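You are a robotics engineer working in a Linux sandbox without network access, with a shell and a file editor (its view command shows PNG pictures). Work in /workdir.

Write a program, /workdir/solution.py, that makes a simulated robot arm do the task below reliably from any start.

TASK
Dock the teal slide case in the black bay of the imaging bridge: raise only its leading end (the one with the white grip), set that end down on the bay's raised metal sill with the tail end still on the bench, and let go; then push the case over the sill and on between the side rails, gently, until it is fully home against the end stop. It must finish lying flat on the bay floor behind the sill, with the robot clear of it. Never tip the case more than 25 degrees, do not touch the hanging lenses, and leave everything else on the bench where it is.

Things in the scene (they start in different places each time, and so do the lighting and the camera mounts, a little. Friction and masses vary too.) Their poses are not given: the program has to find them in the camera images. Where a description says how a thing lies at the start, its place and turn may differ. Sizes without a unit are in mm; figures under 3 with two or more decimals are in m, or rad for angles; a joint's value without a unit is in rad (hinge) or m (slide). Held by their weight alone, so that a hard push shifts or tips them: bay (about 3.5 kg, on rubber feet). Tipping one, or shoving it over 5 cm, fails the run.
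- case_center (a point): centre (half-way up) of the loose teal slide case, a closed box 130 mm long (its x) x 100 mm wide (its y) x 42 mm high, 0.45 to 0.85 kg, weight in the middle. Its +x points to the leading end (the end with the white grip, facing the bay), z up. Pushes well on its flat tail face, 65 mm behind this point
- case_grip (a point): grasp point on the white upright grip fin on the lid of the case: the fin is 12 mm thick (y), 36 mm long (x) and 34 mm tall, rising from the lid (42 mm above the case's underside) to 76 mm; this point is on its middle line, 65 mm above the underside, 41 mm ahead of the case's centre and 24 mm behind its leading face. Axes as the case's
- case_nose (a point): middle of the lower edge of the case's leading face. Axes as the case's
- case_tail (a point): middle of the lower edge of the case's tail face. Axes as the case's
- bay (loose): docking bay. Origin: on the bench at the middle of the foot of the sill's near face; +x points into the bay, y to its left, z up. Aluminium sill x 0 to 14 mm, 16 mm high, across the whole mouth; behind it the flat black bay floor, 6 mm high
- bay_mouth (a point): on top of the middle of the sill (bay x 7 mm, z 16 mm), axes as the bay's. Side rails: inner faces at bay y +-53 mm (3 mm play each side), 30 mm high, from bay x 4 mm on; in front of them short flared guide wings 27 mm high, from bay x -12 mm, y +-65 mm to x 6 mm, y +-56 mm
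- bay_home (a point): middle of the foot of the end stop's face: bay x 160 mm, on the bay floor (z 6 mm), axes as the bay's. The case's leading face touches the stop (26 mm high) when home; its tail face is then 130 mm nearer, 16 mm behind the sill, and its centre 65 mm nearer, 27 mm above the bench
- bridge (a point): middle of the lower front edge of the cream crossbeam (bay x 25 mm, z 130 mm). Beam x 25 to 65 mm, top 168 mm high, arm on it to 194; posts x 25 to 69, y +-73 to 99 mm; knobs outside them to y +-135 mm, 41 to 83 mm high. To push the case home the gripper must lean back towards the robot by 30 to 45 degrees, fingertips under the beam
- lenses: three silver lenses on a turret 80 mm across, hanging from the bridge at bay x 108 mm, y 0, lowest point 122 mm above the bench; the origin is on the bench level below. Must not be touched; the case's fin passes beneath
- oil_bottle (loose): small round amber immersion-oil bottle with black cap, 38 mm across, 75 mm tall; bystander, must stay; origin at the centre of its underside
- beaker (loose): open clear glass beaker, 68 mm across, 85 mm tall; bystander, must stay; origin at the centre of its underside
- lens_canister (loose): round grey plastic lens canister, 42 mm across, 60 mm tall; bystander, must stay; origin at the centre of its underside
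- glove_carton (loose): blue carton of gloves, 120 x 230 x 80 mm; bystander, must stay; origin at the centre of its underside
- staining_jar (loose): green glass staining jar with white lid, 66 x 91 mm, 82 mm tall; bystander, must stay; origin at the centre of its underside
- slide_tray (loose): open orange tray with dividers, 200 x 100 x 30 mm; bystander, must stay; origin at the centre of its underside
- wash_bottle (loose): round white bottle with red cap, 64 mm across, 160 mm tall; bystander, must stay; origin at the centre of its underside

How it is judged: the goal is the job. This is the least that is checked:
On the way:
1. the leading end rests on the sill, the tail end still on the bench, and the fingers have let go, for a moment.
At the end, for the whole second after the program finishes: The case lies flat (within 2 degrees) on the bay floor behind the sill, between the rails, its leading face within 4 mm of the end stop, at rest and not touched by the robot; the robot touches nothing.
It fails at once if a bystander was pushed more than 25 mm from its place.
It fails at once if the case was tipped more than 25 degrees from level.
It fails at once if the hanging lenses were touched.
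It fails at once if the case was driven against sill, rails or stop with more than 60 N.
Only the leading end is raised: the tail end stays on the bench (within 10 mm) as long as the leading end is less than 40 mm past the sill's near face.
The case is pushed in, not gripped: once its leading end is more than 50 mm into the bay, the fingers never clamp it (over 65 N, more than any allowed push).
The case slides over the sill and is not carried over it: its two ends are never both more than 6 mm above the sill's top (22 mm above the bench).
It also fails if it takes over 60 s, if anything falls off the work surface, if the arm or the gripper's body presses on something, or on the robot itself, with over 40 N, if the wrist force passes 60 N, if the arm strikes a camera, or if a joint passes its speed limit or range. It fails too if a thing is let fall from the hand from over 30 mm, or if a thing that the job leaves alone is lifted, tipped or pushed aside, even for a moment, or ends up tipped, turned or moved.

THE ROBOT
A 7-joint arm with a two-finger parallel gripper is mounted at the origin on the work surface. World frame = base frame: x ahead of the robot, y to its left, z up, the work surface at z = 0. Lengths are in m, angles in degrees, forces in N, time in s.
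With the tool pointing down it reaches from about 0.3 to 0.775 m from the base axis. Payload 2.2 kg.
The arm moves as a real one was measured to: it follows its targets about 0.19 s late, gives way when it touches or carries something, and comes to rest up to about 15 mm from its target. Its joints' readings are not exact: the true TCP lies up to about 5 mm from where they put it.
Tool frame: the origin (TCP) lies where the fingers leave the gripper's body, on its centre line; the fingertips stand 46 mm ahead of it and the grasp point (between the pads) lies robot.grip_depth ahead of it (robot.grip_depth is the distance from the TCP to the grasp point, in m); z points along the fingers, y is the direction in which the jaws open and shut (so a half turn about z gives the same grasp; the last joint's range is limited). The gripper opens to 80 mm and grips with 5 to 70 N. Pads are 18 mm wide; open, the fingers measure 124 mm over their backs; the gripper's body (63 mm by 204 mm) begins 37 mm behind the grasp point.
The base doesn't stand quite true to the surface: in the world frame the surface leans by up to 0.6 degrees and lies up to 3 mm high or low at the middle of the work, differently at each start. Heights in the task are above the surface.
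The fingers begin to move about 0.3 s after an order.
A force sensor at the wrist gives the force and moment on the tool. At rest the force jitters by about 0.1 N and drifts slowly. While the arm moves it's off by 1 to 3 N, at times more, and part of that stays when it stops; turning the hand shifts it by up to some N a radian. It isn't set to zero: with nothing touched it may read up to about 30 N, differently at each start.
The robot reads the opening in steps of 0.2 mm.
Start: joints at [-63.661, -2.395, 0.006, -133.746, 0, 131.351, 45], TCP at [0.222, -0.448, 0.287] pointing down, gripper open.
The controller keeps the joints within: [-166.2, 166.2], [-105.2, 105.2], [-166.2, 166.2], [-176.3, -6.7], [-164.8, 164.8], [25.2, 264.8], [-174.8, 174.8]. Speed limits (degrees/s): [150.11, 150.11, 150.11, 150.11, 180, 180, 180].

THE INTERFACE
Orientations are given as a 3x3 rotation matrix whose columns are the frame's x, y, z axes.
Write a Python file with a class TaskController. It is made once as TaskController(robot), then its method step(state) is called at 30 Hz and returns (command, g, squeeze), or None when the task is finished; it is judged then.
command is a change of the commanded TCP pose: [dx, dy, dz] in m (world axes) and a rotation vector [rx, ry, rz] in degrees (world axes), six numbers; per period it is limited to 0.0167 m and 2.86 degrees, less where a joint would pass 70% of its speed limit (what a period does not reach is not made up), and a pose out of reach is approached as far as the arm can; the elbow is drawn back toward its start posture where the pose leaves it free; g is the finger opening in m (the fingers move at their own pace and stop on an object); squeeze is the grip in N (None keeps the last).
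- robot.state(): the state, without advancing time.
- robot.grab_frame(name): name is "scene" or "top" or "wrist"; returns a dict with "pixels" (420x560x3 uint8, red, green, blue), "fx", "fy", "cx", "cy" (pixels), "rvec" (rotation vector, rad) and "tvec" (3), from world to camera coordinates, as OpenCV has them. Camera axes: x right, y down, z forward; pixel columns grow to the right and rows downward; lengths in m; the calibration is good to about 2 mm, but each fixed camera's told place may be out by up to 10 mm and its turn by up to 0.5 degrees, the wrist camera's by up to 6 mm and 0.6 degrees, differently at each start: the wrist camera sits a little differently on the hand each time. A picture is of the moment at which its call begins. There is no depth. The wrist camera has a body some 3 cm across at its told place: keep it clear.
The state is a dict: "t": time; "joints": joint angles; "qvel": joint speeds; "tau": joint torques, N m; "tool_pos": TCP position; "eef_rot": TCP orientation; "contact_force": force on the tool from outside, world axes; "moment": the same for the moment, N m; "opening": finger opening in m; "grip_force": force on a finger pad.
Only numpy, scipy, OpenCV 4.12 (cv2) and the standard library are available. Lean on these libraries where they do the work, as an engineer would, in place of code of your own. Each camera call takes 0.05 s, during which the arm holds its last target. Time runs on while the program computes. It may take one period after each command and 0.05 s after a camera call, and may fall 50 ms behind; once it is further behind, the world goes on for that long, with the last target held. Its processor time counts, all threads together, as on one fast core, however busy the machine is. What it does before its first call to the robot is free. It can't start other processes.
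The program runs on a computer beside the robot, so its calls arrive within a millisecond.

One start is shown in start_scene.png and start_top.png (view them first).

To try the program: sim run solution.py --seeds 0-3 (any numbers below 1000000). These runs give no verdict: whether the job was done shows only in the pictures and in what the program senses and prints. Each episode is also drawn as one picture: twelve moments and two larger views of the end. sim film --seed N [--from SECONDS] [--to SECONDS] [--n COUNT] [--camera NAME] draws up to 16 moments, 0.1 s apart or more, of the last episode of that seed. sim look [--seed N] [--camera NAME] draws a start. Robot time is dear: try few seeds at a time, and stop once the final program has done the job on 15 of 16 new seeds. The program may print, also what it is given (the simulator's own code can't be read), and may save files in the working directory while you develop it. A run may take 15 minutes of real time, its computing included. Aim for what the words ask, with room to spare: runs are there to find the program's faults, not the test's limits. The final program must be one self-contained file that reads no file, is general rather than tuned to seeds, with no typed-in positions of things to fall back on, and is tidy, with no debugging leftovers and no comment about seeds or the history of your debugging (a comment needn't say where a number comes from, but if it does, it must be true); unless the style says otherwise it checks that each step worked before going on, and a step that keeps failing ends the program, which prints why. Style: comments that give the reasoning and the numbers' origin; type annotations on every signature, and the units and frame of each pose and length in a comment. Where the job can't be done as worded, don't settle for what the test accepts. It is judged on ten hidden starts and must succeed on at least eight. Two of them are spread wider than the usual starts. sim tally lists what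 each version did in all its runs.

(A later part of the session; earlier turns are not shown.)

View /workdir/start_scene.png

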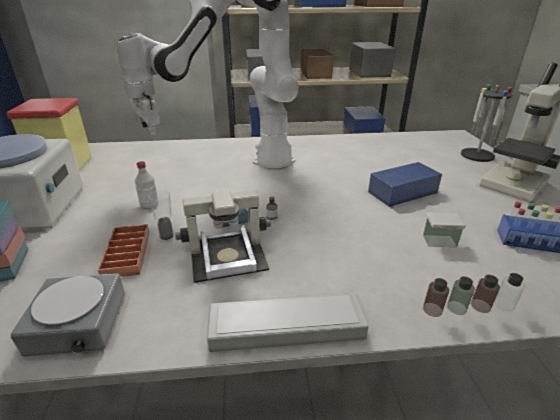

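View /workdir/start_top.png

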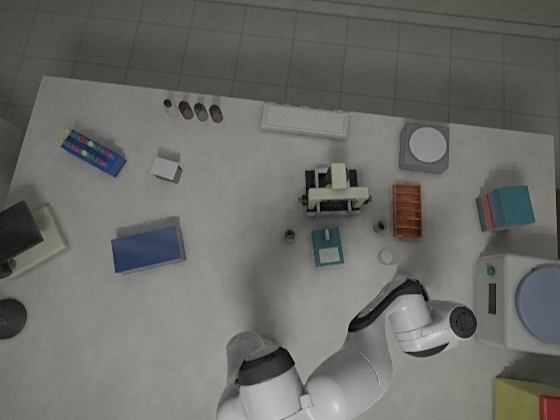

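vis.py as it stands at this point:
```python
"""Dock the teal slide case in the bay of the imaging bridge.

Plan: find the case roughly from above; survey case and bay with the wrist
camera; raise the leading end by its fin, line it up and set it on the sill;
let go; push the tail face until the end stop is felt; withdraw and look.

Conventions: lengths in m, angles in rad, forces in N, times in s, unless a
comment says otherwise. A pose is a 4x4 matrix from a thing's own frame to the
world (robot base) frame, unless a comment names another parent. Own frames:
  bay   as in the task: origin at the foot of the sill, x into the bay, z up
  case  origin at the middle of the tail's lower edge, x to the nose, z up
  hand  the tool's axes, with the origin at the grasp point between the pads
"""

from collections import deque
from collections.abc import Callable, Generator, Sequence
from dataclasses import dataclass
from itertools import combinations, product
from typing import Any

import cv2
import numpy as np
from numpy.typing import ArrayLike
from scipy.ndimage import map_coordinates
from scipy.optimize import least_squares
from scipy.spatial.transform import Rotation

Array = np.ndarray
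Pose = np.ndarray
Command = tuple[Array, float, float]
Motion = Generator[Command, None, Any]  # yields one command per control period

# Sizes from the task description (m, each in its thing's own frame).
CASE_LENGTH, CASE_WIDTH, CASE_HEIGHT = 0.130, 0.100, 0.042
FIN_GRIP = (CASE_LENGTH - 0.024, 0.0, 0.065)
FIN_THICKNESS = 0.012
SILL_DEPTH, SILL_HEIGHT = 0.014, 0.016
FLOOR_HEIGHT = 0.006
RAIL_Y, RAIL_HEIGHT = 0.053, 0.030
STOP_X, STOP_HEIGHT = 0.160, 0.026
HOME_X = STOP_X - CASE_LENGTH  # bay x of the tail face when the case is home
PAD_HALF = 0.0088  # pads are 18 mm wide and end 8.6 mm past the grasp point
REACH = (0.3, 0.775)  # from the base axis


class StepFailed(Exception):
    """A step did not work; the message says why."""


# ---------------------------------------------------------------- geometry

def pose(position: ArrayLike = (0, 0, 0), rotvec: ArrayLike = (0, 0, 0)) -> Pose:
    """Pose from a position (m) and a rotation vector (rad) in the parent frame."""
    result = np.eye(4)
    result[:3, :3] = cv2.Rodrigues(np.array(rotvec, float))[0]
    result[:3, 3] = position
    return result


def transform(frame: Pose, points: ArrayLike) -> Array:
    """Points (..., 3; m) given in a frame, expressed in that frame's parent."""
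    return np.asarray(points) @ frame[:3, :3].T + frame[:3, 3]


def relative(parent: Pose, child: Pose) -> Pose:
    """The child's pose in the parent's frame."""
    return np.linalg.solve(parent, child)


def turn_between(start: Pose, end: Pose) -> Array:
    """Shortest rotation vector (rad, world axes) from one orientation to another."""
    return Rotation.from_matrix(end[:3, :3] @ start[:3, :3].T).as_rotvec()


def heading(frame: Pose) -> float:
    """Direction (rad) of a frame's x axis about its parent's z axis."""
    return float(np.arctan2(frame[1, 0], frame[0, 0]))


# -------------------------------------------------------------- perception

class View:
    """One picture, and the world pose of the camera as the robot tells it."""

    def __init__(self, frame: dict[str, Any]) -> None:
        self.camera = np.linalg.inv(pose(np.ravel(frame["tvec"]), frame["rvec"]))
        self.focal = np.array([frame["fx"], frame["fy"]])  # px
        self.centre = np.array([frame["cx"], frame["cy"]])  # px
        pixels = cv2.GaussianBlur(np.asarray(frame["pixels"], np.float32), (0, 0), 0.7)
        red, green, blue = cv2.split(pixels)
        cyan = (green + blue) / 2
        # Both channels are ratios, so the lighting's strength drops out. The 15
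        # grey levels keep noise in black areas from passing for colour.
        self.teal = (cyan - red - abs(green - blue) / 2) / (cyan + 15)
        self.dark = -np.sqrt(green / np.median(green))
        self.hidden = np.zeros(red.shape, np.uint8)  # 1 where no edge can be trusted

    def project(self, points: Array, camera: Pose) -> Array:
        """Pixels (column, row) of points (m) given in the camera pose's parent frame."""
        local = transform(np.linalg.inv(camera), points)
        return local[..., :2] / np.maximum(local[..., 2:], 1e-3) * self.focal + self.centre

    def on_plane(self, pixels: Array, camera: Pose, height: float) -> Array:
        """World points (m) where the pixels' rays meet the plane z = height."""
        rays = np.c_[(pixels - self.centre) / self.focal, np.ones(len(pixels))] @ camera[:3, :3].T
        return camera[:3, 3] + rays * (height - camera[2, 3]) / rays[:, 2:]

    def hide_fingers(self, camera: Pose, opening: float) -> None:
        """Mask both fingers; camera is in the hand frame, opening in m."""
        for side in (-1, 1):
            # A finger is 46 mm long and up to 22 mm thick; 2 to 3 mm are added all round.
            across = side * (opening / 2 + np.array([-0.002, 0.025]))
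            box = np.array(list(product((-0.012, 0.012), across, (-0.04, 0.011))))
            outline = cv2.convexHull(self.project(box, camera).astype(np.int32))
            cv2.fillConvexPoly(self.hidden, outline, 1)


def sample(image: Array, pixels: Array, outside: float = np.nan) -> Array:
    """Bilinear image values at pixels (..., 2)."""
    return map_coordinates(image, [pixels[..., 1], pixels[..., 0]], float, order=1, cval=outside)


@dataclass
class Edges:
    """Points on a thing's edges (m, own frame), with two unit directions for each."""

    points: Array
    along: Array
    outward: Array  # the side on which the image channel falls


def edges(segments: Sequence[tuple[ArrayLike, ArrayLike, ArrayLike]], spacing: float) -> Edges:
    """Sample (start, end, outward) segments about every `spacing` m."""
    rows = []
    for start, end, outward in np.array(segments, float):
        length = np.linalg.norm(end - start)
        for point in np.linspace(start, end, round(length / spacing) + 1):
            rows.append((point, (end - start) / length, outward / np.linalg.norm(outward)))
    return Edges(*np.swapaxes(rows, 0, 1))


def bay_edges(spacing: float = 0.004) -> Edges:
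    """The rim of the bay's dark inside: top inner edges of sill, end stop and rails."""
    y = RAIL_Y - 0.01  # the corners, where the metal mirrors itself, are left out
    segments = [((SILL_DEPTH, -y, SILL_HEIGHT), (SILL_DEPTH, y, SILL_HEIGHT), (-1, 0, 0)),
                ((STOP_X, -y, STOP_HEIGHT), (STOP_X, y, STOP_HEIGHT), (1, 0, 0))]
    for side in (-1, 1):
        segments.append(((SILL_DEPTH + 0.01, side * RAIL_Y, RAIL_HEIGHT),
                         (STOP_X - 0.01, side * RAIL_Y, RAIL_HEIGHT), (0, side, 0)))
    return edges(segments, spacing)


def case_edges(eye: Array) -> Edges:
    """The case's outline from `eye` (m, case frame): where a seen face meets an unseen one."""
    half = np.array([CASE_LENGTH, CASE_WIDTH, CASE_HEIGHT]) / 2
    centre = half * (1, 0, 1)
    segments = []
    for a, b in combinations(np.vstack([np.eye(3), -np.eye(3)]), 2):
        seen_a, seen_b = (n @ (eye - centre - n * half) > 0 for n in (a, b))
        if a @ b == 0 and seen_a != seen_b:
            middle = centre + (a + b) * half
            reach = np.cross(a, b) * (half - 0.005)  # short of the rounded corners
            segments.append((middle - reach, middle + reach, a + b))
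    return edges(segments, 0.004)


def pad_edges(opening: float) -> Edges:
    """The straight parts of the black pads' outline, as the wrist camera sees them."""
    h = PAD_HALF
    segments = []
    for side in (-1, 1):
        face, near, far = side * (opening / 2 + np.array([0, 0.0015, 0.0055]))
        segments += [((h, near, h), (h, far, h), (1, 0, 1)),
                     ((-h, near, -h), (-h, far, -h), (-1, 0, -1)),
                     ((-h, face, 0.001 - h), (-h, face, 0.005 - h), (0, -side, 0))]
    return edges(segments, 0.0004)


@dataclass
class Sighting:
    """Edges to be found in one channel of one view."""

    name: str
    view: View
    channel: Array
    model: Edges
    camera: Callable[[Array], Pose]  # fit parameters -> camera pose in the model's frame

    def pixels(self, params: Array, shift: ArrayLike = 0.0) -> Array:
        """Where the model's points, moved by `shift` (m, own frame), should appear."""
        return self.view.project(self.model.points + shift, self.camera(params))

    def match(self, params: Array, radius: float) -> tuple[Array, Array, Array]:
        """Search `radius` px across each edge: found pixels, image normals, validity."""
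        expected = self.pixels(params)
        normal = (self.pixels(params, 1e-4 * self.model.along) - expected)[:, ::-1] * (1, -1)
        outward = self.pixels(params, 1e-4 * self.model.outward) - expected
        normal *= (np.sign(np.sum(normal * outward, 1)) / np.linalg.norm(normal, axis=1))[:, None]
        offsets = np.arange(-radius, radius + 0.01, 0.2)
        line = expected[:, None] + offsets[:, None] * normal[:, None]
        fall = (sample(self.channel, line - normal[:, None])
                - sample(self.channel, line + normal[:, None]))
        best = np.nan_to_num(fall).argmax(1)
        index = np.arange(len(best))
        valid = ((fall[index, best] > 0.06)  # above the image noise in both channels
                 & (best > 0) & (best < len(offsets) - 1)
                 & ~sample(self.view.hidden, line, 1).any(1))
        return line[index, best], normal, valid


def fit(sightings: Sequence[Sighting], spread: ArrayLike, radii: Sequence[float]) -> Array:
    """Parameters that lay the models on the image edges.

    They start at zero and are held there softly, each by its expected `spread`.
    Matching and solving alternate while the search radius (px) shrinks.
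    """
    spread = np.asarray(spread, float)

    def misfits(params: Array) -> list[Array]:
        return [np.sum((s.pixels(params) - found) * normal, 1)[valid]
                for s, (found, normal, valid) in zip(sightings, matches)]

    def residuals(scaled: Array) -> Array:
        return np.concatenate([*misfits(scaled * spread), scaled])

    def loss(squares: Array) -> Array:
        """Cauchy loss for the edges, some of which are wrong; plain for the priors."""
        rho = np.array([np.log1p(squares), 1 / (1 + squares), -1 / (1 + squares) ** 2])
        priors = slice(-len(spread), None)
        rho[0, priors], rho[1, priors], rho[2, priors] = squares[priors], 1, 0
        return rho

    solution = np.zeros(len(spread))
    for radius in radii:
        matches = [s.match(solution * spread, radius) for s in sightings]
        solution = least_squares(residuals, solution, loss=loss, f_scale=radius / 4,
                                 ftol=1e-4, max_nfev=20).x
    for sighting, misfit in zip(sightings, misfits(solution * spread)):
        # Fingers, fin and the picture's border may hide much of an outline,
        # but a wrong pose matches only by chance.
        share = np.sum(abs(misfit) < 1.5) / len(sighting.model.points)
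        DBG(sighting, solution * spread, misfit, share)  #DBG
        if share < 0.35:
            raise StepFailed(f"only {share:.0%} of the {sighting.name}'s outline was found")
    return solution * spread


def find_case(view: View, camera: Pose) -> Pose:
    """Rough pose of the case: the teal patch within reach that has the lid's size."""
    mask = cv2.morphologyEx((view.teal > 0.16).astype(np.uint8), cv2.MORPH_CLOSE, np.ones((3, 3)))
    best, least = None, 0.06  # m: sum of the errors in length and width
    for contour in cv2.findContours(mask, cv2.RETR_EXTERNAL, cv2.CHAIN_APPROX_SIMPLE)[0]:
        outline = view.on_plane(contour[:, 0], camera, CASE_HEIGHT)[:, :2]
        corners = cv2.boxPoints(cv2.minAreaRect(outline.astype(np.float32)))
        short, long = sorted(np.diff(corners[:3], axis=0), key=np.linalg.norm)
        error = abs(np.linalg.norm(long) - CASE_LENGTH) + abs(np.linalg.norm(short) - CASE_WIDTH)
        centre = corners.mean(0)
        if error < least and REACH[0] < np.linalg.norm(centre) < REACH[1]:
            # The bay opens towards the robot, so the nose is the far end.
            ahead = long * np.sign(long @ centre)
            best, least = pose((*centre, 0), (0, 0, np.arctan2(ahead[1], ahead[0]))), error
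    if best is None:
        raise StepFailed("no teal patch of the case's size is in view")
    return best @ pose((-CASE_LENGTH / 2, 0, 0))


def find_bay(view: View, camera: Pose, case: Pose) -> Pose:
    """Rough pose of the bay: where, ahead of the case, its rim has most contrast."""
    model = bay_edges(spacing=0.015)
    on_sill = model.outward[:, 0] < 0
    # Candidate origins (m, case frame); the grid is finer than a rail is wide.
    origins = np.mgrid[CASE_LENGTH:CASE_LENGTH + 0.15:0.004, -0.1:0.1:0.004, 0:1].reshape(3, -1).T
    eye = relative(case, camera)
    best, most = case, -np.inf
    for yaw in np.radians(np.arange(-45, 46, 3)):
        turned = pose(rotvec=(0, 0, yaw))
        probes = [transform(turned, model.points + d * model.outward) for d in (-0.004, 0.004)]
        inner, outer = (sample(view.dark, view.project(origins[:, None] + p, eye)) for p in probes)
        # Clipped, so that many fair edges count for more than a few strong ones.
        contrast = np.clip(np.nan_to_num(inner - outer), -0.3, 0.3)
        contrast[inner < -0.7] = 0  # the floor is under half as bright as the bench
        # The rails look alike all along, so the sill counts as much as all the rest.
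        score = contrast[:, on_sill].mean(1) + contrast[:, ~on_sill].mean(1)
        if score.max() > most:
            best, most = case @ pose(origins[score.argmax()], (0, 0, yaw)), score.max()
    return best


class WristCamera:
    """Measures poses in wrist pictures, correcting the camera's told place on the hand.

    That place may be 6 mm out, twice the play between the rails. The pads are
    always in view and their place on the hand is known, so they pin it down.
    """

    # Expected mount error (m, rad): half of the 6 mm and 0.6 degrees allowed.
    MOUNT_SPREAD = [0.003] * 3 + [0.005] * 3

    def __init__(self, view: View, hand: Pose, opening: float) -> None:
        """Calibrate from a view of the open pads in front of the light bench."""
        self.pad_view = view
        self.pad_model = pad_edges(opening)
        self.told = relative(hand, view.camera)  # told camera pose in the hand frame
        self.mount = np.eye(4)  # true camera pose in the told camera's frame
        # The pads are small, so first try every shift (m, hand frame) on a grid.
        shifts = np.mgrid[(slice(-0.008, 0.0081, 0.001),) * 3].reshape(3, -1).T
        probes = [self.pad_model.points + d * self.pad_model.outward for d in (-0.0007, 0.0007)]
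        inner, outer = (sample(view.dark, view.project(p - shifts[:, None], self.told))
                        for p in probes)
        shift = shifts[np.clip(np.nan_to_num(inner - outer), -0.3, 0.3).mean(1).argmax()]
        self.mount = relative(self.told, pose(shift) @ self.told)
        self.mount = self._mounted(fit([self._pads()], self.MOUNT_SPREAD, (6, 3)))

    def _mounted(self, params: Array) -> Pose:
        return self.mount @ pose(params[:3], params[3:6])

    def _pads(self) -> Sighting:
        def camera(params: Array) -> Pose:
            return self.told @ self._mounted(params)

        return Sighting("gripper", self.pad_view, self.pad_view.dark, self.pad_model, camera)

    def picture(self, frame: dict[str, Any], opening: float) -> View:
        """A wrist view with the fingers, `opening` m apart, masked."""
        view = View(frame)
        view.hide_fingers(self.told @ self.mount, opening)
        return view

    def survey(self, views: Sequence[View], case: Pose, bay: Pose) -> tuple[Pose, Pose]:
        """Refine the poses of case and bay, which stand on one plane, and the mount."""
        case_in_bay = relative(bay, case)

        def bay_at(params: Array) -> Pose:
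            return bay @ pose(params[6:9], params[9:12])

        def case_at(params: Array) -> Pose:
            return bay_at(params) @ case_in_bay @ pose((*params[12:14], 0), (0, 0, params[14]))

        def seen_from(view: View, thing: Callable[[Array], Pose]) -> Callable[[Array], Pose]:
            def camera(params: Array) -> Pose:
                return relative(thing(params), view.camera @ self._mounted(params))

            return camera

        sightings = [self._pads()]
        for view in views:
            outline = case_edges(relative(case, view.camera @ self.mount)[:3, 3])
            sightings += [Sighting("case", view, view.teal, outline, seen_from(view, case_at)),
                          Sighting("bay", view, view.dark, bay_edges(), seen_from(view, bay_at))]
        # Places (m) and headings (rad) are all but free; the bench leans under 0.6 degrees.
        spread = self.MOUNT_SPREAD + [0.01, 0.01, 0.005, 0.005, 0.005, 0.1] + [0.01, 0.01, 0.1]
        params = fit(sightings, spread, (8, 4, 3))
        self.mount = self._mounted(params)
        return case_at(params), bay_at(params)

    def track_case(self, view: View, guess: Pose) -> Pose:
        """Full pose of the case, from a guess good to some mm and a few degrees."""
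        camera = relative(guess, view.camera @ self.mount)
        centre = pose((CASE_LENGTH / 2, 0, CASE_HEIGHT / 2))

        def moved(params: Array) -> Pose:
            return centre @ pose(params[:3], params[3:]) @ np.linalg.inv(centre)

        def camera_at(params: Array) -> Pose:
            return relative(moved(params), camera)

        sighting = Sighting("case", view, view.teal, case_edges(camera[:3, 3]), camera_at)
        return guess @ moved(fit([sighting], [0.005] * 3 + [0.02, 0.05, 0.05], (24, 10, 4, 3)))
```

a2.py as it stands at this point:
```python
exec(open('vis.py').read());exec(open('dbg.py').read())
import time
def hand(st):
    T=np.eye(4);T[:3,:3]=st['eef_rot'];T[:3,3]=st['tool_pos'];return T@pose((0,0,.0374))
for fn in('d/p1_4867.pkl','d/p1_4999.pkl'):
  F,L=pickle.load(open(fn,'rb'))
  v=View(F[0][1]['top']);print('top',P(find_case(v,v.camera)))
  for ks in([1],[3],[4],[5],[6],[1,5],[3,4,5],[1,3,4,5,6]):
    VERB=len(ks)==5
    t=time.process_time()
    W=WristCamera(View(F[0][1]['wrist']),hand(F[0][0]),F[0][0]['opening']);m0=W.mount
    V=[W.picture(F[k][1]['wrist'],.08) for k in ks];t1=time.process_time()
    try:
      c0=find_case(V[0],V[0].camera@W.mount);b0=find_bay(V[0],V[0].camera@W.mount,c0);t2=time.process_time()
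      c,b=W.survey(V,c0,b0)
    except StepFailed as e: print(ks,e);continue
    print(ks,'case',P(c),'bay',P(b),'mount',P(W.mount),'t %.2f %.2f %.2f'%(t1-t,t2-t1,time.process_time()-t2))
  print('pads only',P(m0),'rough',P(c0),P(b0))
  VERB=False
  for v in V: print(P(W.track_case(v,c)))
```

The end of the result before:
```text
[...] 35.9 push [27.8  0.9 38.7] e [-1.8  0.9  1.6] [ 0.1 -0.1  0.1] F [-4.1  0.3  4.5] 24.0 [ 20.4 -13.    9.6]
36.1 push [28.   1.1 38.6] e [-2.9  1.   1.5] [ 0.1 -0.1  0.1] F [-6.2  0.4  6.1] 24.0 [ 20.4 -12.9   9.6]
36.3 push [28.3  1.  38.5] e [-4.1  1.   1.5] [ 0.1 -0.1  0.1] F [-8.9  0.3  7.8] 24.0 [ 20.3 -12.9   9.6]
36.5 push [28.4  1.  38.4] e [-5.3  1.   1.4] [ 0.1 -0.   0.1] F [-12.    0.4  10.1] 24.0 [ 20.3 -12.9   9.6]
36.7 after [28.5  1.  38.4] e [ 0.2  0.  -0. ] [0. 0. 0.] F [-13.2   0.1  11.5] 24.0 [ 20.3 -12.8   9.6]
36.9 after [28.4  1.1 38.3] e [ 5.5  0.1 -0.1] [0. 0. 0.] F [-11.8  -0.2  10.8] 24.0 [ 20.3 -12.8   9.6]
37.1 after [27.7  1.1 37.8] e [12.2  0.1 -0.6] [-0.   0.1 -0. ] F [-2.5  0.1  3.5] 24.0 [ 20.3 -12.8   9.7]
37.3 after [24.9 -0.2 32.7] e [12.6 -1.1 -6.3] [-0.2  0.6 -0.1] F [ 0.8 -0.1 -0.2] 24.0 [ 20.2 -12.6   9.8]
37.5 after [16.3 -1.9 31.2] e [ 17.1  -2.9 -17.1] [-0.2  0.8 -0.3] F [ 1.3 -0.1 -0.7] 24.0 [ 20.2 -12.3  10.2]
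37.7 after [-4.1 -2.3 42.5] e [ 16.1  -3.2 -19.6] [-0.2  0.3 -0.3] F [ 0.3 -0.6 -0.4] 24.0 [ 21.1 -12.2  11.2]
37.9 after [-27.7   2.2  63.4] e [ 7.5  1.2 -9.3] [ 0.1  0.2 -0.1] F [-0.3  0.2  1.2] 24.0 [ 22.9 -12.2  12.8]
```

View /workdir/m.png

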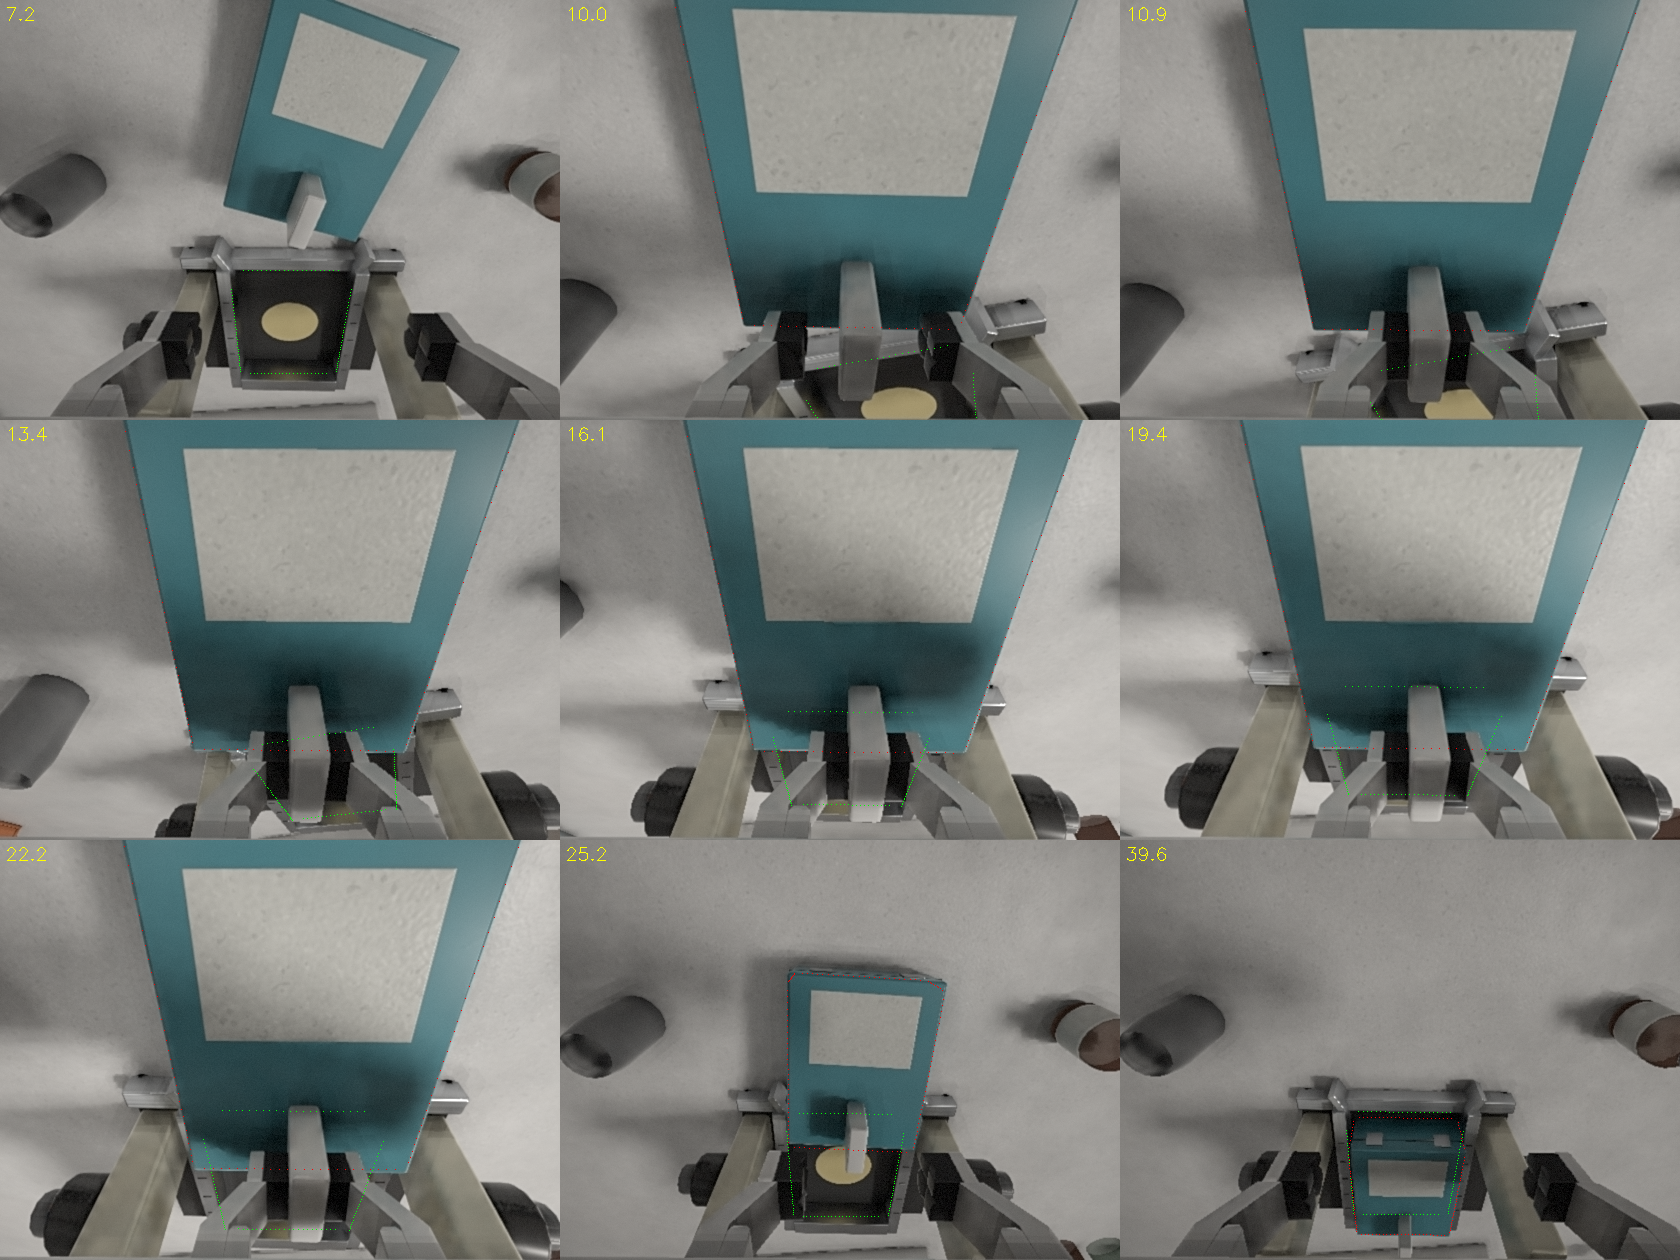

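```bash
cd /workdir; cat > a5.py <<'E'
exec(open('vis.py').read().replace('share < 0.35','share < 0'));exec(open('dbg.py').read())
def hand(st):
    T=np.eye(4);T[:3,:3]=st['eef_rot'];T[:3,3]=st['tool_pos'];return T@pose((0,0,.0374))
def pixels(self,params,shift=0.):
    uv=self.view.project(self.model.points+shift,self.camera(params))
    if len(params)<19: return uv
    q=(uv-self.view.centre)/self.view.focal
    q=q*(1+params[17]+params[18]*np.minimum((q**2).sum(1,keepdims=True),2))
    return q*self.view.focal+self.view.centre+params[15:17]
Sighting.pixels=pixels
fit0=fit
def fit(s,spread,radii):
    global X
    if len(spread)==15: spread=list(spread)+EX;radii=(8,6,4,3,3)
    X=fit0(s,spread,radii);return X
M=[]
def DBG(s,p,m,sh): M.append(np.median(abs(m)))
for fn in('d/p1_4867.pkl','d/p1_4999.pkl','d/r_9349.pkl'):
  F=pickle.load(open(fn,'rb'))[0]
  if 'p1' in fn: F=[(s,f['wrist']) for s,f in F];K=[[1,4,5,6],[1,5]]
  else: F=[(s,f) for n,s,f in F];K=[[2,3,4],[2,3]]
  for ks in K:
   for EX in([1e-6]*4,[5,5,1e-6,1e-6],[5,5,.02,.05]):
    W=WristCamera(View(F[0][1]),hand(F[0][0]),F[0][0]['opening'])
    V=[W.picture(F[k][1],F[k][0]['opening']) for k in ks]
    c0=find_case(V[0],V[0].camera@W.mount);b0=find_bay(V[0],V[0].camera@W.mount,c0)
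    M.clear();c,b=W.survey(V,c0,b0)
    print(ks,'bay',P(b),'mount',P(W.mount),X[15:]*[1,1,100,100],np.array(M))
F,L,*_=pickle.load(open('d/r_9349.pkl','rb'))
for l in L[150::45]: print('%.1f'%l[0]['t'],l[1],l[0]['joints'])
E
OMP_NUM_THREADS=1 python3 a5.py
```

```text
[1, 4, 5, 6] bay [594.75  92.15  -1.  ] [ 0.78 -0.15  8.45] mount [ 0.59 -2.16  1.22] [0.25 1.29 0.48] [-0.  0.  0.  0.] [0.17 0.21 0.41 0.22 0.61 0.4  0.4  0.65 1.  ]
[1, 4, 5, 6] bay [593.84  92.56  -0.41] [ 0.41 -0.1   9.03] mount [-0.61 -1.6   0.23] [ 0.23  0.52 -0.01] [-5.73  0.9  -0.   -0.  ] [0.19 0.4  0.38 0.24 0.58 0.41 0.25 0.62 1.16]
[1, 4, 5, 6] bay [593.6   92.49   0.06] [ 0.43 -0.24  9.07] mount [-0.59 -1.54  1.27] [ 0.08  0.41 -0.03] [-6.22  1.78 -0.54 -0.72] [0.06 0.38 0.38 0.28 0.48 0.45 0.36 0.66 1.1 ]
[1, 5] bay [593.39  90.86  -0.1 ] [ 0.2  -0.13  9.31] mount [-0.34 -1.39  0.28] [ 0.44  1.24 -0.3 ] [-0.  0. -0.  0.] [0.32 0.38 0.41 0.22 0.38]
[1, 5] bay [593.07  91.12  -0.19] [ 0.08 -0.11  8.86] mount [ 0.28 -1.37  0.15] [0.27 0.22 0.11] [-5.29  1.39 -0.   -0.  ] [0.02 0.22 0.4  0.21 0.4 ]
[1, 5] bay [592.75  91.12   0.36] [ 0.09 -0.18  8.88] mount [ 0.28 -1.32  0.78] [0.24 0.2  0.11] [-5.39  1.67 -0.48 -0.23] [0.02 0.21 0.4  0.21 0.4 ]
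[1, 4, 5, 6] bay [577.02  37.83   0.65] [ 0.96 -0.12 -8.71] mount [-5.13 -2.72 -2.16] [ 0.45  1.22 -0.5 ] [-0.  0. -0. -0.] [0.39 0.39 0.39 0.2  0.4  0.4  0.39 0.41 1.39]
[1, 4, 5, 6] bay [577.11  37.87   0.63] [ 0.95 -0.12 -8.43] mount [-5.51 -3.   -2.25] [ 0.67  0.72 -0.67] [-3.28 -1.56 -0.   -0.  ] [0.27 0.21 0.21 0.4  0.4  0.4  0.4  0.41 1.41]
[1, 4, 5, 6] bay [577.69  37.66   1.12] [ 0.98 -0.4  -8.42] mount [-5.32 -3.32 -0.49] [ 0.29  0.4  -0.64] [-4.57 -0.62 -0.82 -0.97] [0.24 0.21 0.39 0.4  0.23 0.41 0.4  0.4  1.6 ]
[1, 5] bay [577.46  36.86   0.64] [ 0.3  -0.47 -8.63] mount [-4.92 -2.98 -1.56] [ 0.31  1.03 -0.66] [ 0. -0. -0. -0.] [0.29 0.23 0.4  0.25 0.31]
[1, 5] bay [577.14  37.26   1.47] [ 0.22 -0.5  -8.87] mount [-4.64 -3.22 -2.24] [ 0.7   0.17 -0.41] [-4.77 -2.43 -0.   -0.  ] [0.2  0.21 0.3  0.2  0.25]
[1, 5] bay [576.92  37.15   1.07] [ 0.2  -0.39 -8.64] mount [-4.81 -3.09 -0.91] [ 0.4  -0.06 -0.46] [-6.23 -0.45  0.   -2.09] [0.21 0.2  0.21 0.21 0.22]
[2, 3, 4] bay [578.47  35.42   0.35] [ 0.15 -0.03 -8.12] mount [-4.69 -3.29 -1.59] [ 0.18  0.8  -0.81] [ 0.  0. -0.  0.] [0.27 0.42 0.6  0.61 0.42 0.34 1.95]
[2, 3, 4] bay [578.12  35.69   0.72] [ 0.13  0.09 -8.31] mount [-4.35 -3.44 -2.32] [ 0.67  0.28 -0.6 ] [-2.69 -2.57 -0.    0.  ] [0.37 0.4  0.62 0.79 0.41 0.58 1.59]
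[2, 3, 4] bay [578.11  35.6    1.02] [ 0.17 -0.01 -8.28] mount [-4.32 -3.41 -2.41] [ 0.69  0.37 -0.61] [-2.09 -2.67 -0.31  0.87] [0.4  0.39 0.65 0.76 0.41 0.39 1.25]
[2, 3] bay [579.03  36.54   0.34] [ 0.52 -0.29 -8.02] mount [-5.27 -3.16 -1.1 ] [ 0.12  1.09 -0.85] [-0. -0. -0.  0.] [0.18 0.41 0.61 0.29 0.4 ]
[2, 3] bay [579.27  37.17   0.84] [ 0.43 -0.27 -8.52] mount [-4.66 -3.71 -1.95] [ 0.56 -0.06 -0.34] [-6.38 -3.14 -0.   -0.  ] [0.19 0.22 0.41 0.22 0.38]
[2, 3] bay [579.22  37.09   1.31] [ 0.31 -0.11 -8.7 ] mount [-4.75 -3.74  0.75] [ 0.36 -0.18 -0.42] [-6.85 -2.15 -1.25 -2.26] [0.19 0.21 0.38 0.21 0.43]
5.2 survey [  -2.55    2.      9.6  -130.08   -0.4   132.   -119.91]
7.0 survey [   0.8     7.8     3.86 -142.79   -9.36  160.2  -112.58]
8.6 grip_fin [  10.05   20.22   -5.22 -140.79  -15.94  169.35  -88.15]
10.1 grip_fin [  11.15   21.58   -6.06 -139.8   -14.8   170.    -89.86]
11.7 raise_nose [  20.11   20.5   -14.41 -142.6   -15.69  173.64  -87.48]
13.2 raise_nose [  43.     20.88  -35.77 -147.88  -18.3   182.18  -79.8 ]
14.7 enter_mouth [  19.98   21.32  -17.02 -143.44  -17.38  183.87 -102.65]
16.2 enter_mouth [  22.79   21.71  -18.15 -143.48  -11.17  184.17 -107.36]
17.8 enter_mouth [  19.12   23.88  -14.82 -139.24   -7.22  183.03 -112.11]
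19.2 enter_mouth [  18.81   24.39  -14.3  -138.3    -5.77  182.05 -113.36]
20.8 set_down [  15.48   24.39  -10.9  -136.16   -4.37  177.13 -115.59]
22.4 set_down [  15.2    24.59  -10.68 -135.66   -4.36  176.71 -115.61]
23.9 check_seated [  14.88   19.31   -9.12 -136.89   -4.36  169.51 -115.77]
25.4 dock [  11.49    7.06   -6.14 -142.72   -3.08  159.36 -118.76]
26.9 dock [  56.66   36.02  -42.19 -160.03   -6.33  218.59  -94.02]
28.4 dock [  40.2    39.32  -24.57 -154.87    3.39  222.02 -105.16]
29.9 push [  32.22   37.11  -18.84 -152.81    5.97  219.19 -112.26]
31.4 push [  26.62   37.62  -15.76 -147.13    6.98  215.91 -116.78]
32.9 push [  24.27   38.41  -14.68 -142.41    8.7   215.91 -119.79]
34.4 push [  21.96   42.88  -13.76 -135.69    9.56  218.21 -121.27]
35.9 push [  20.44   43.26  -12.99 -132.46    9.56  215.22 -122.47]
37.4 after [  20.17   43.72  -12.52 -132.9     9.97  215.09 -122.75]
38.9 after [  54.43    7.83  -45.94 -144.88   12.19  161.89 -129.45]
```

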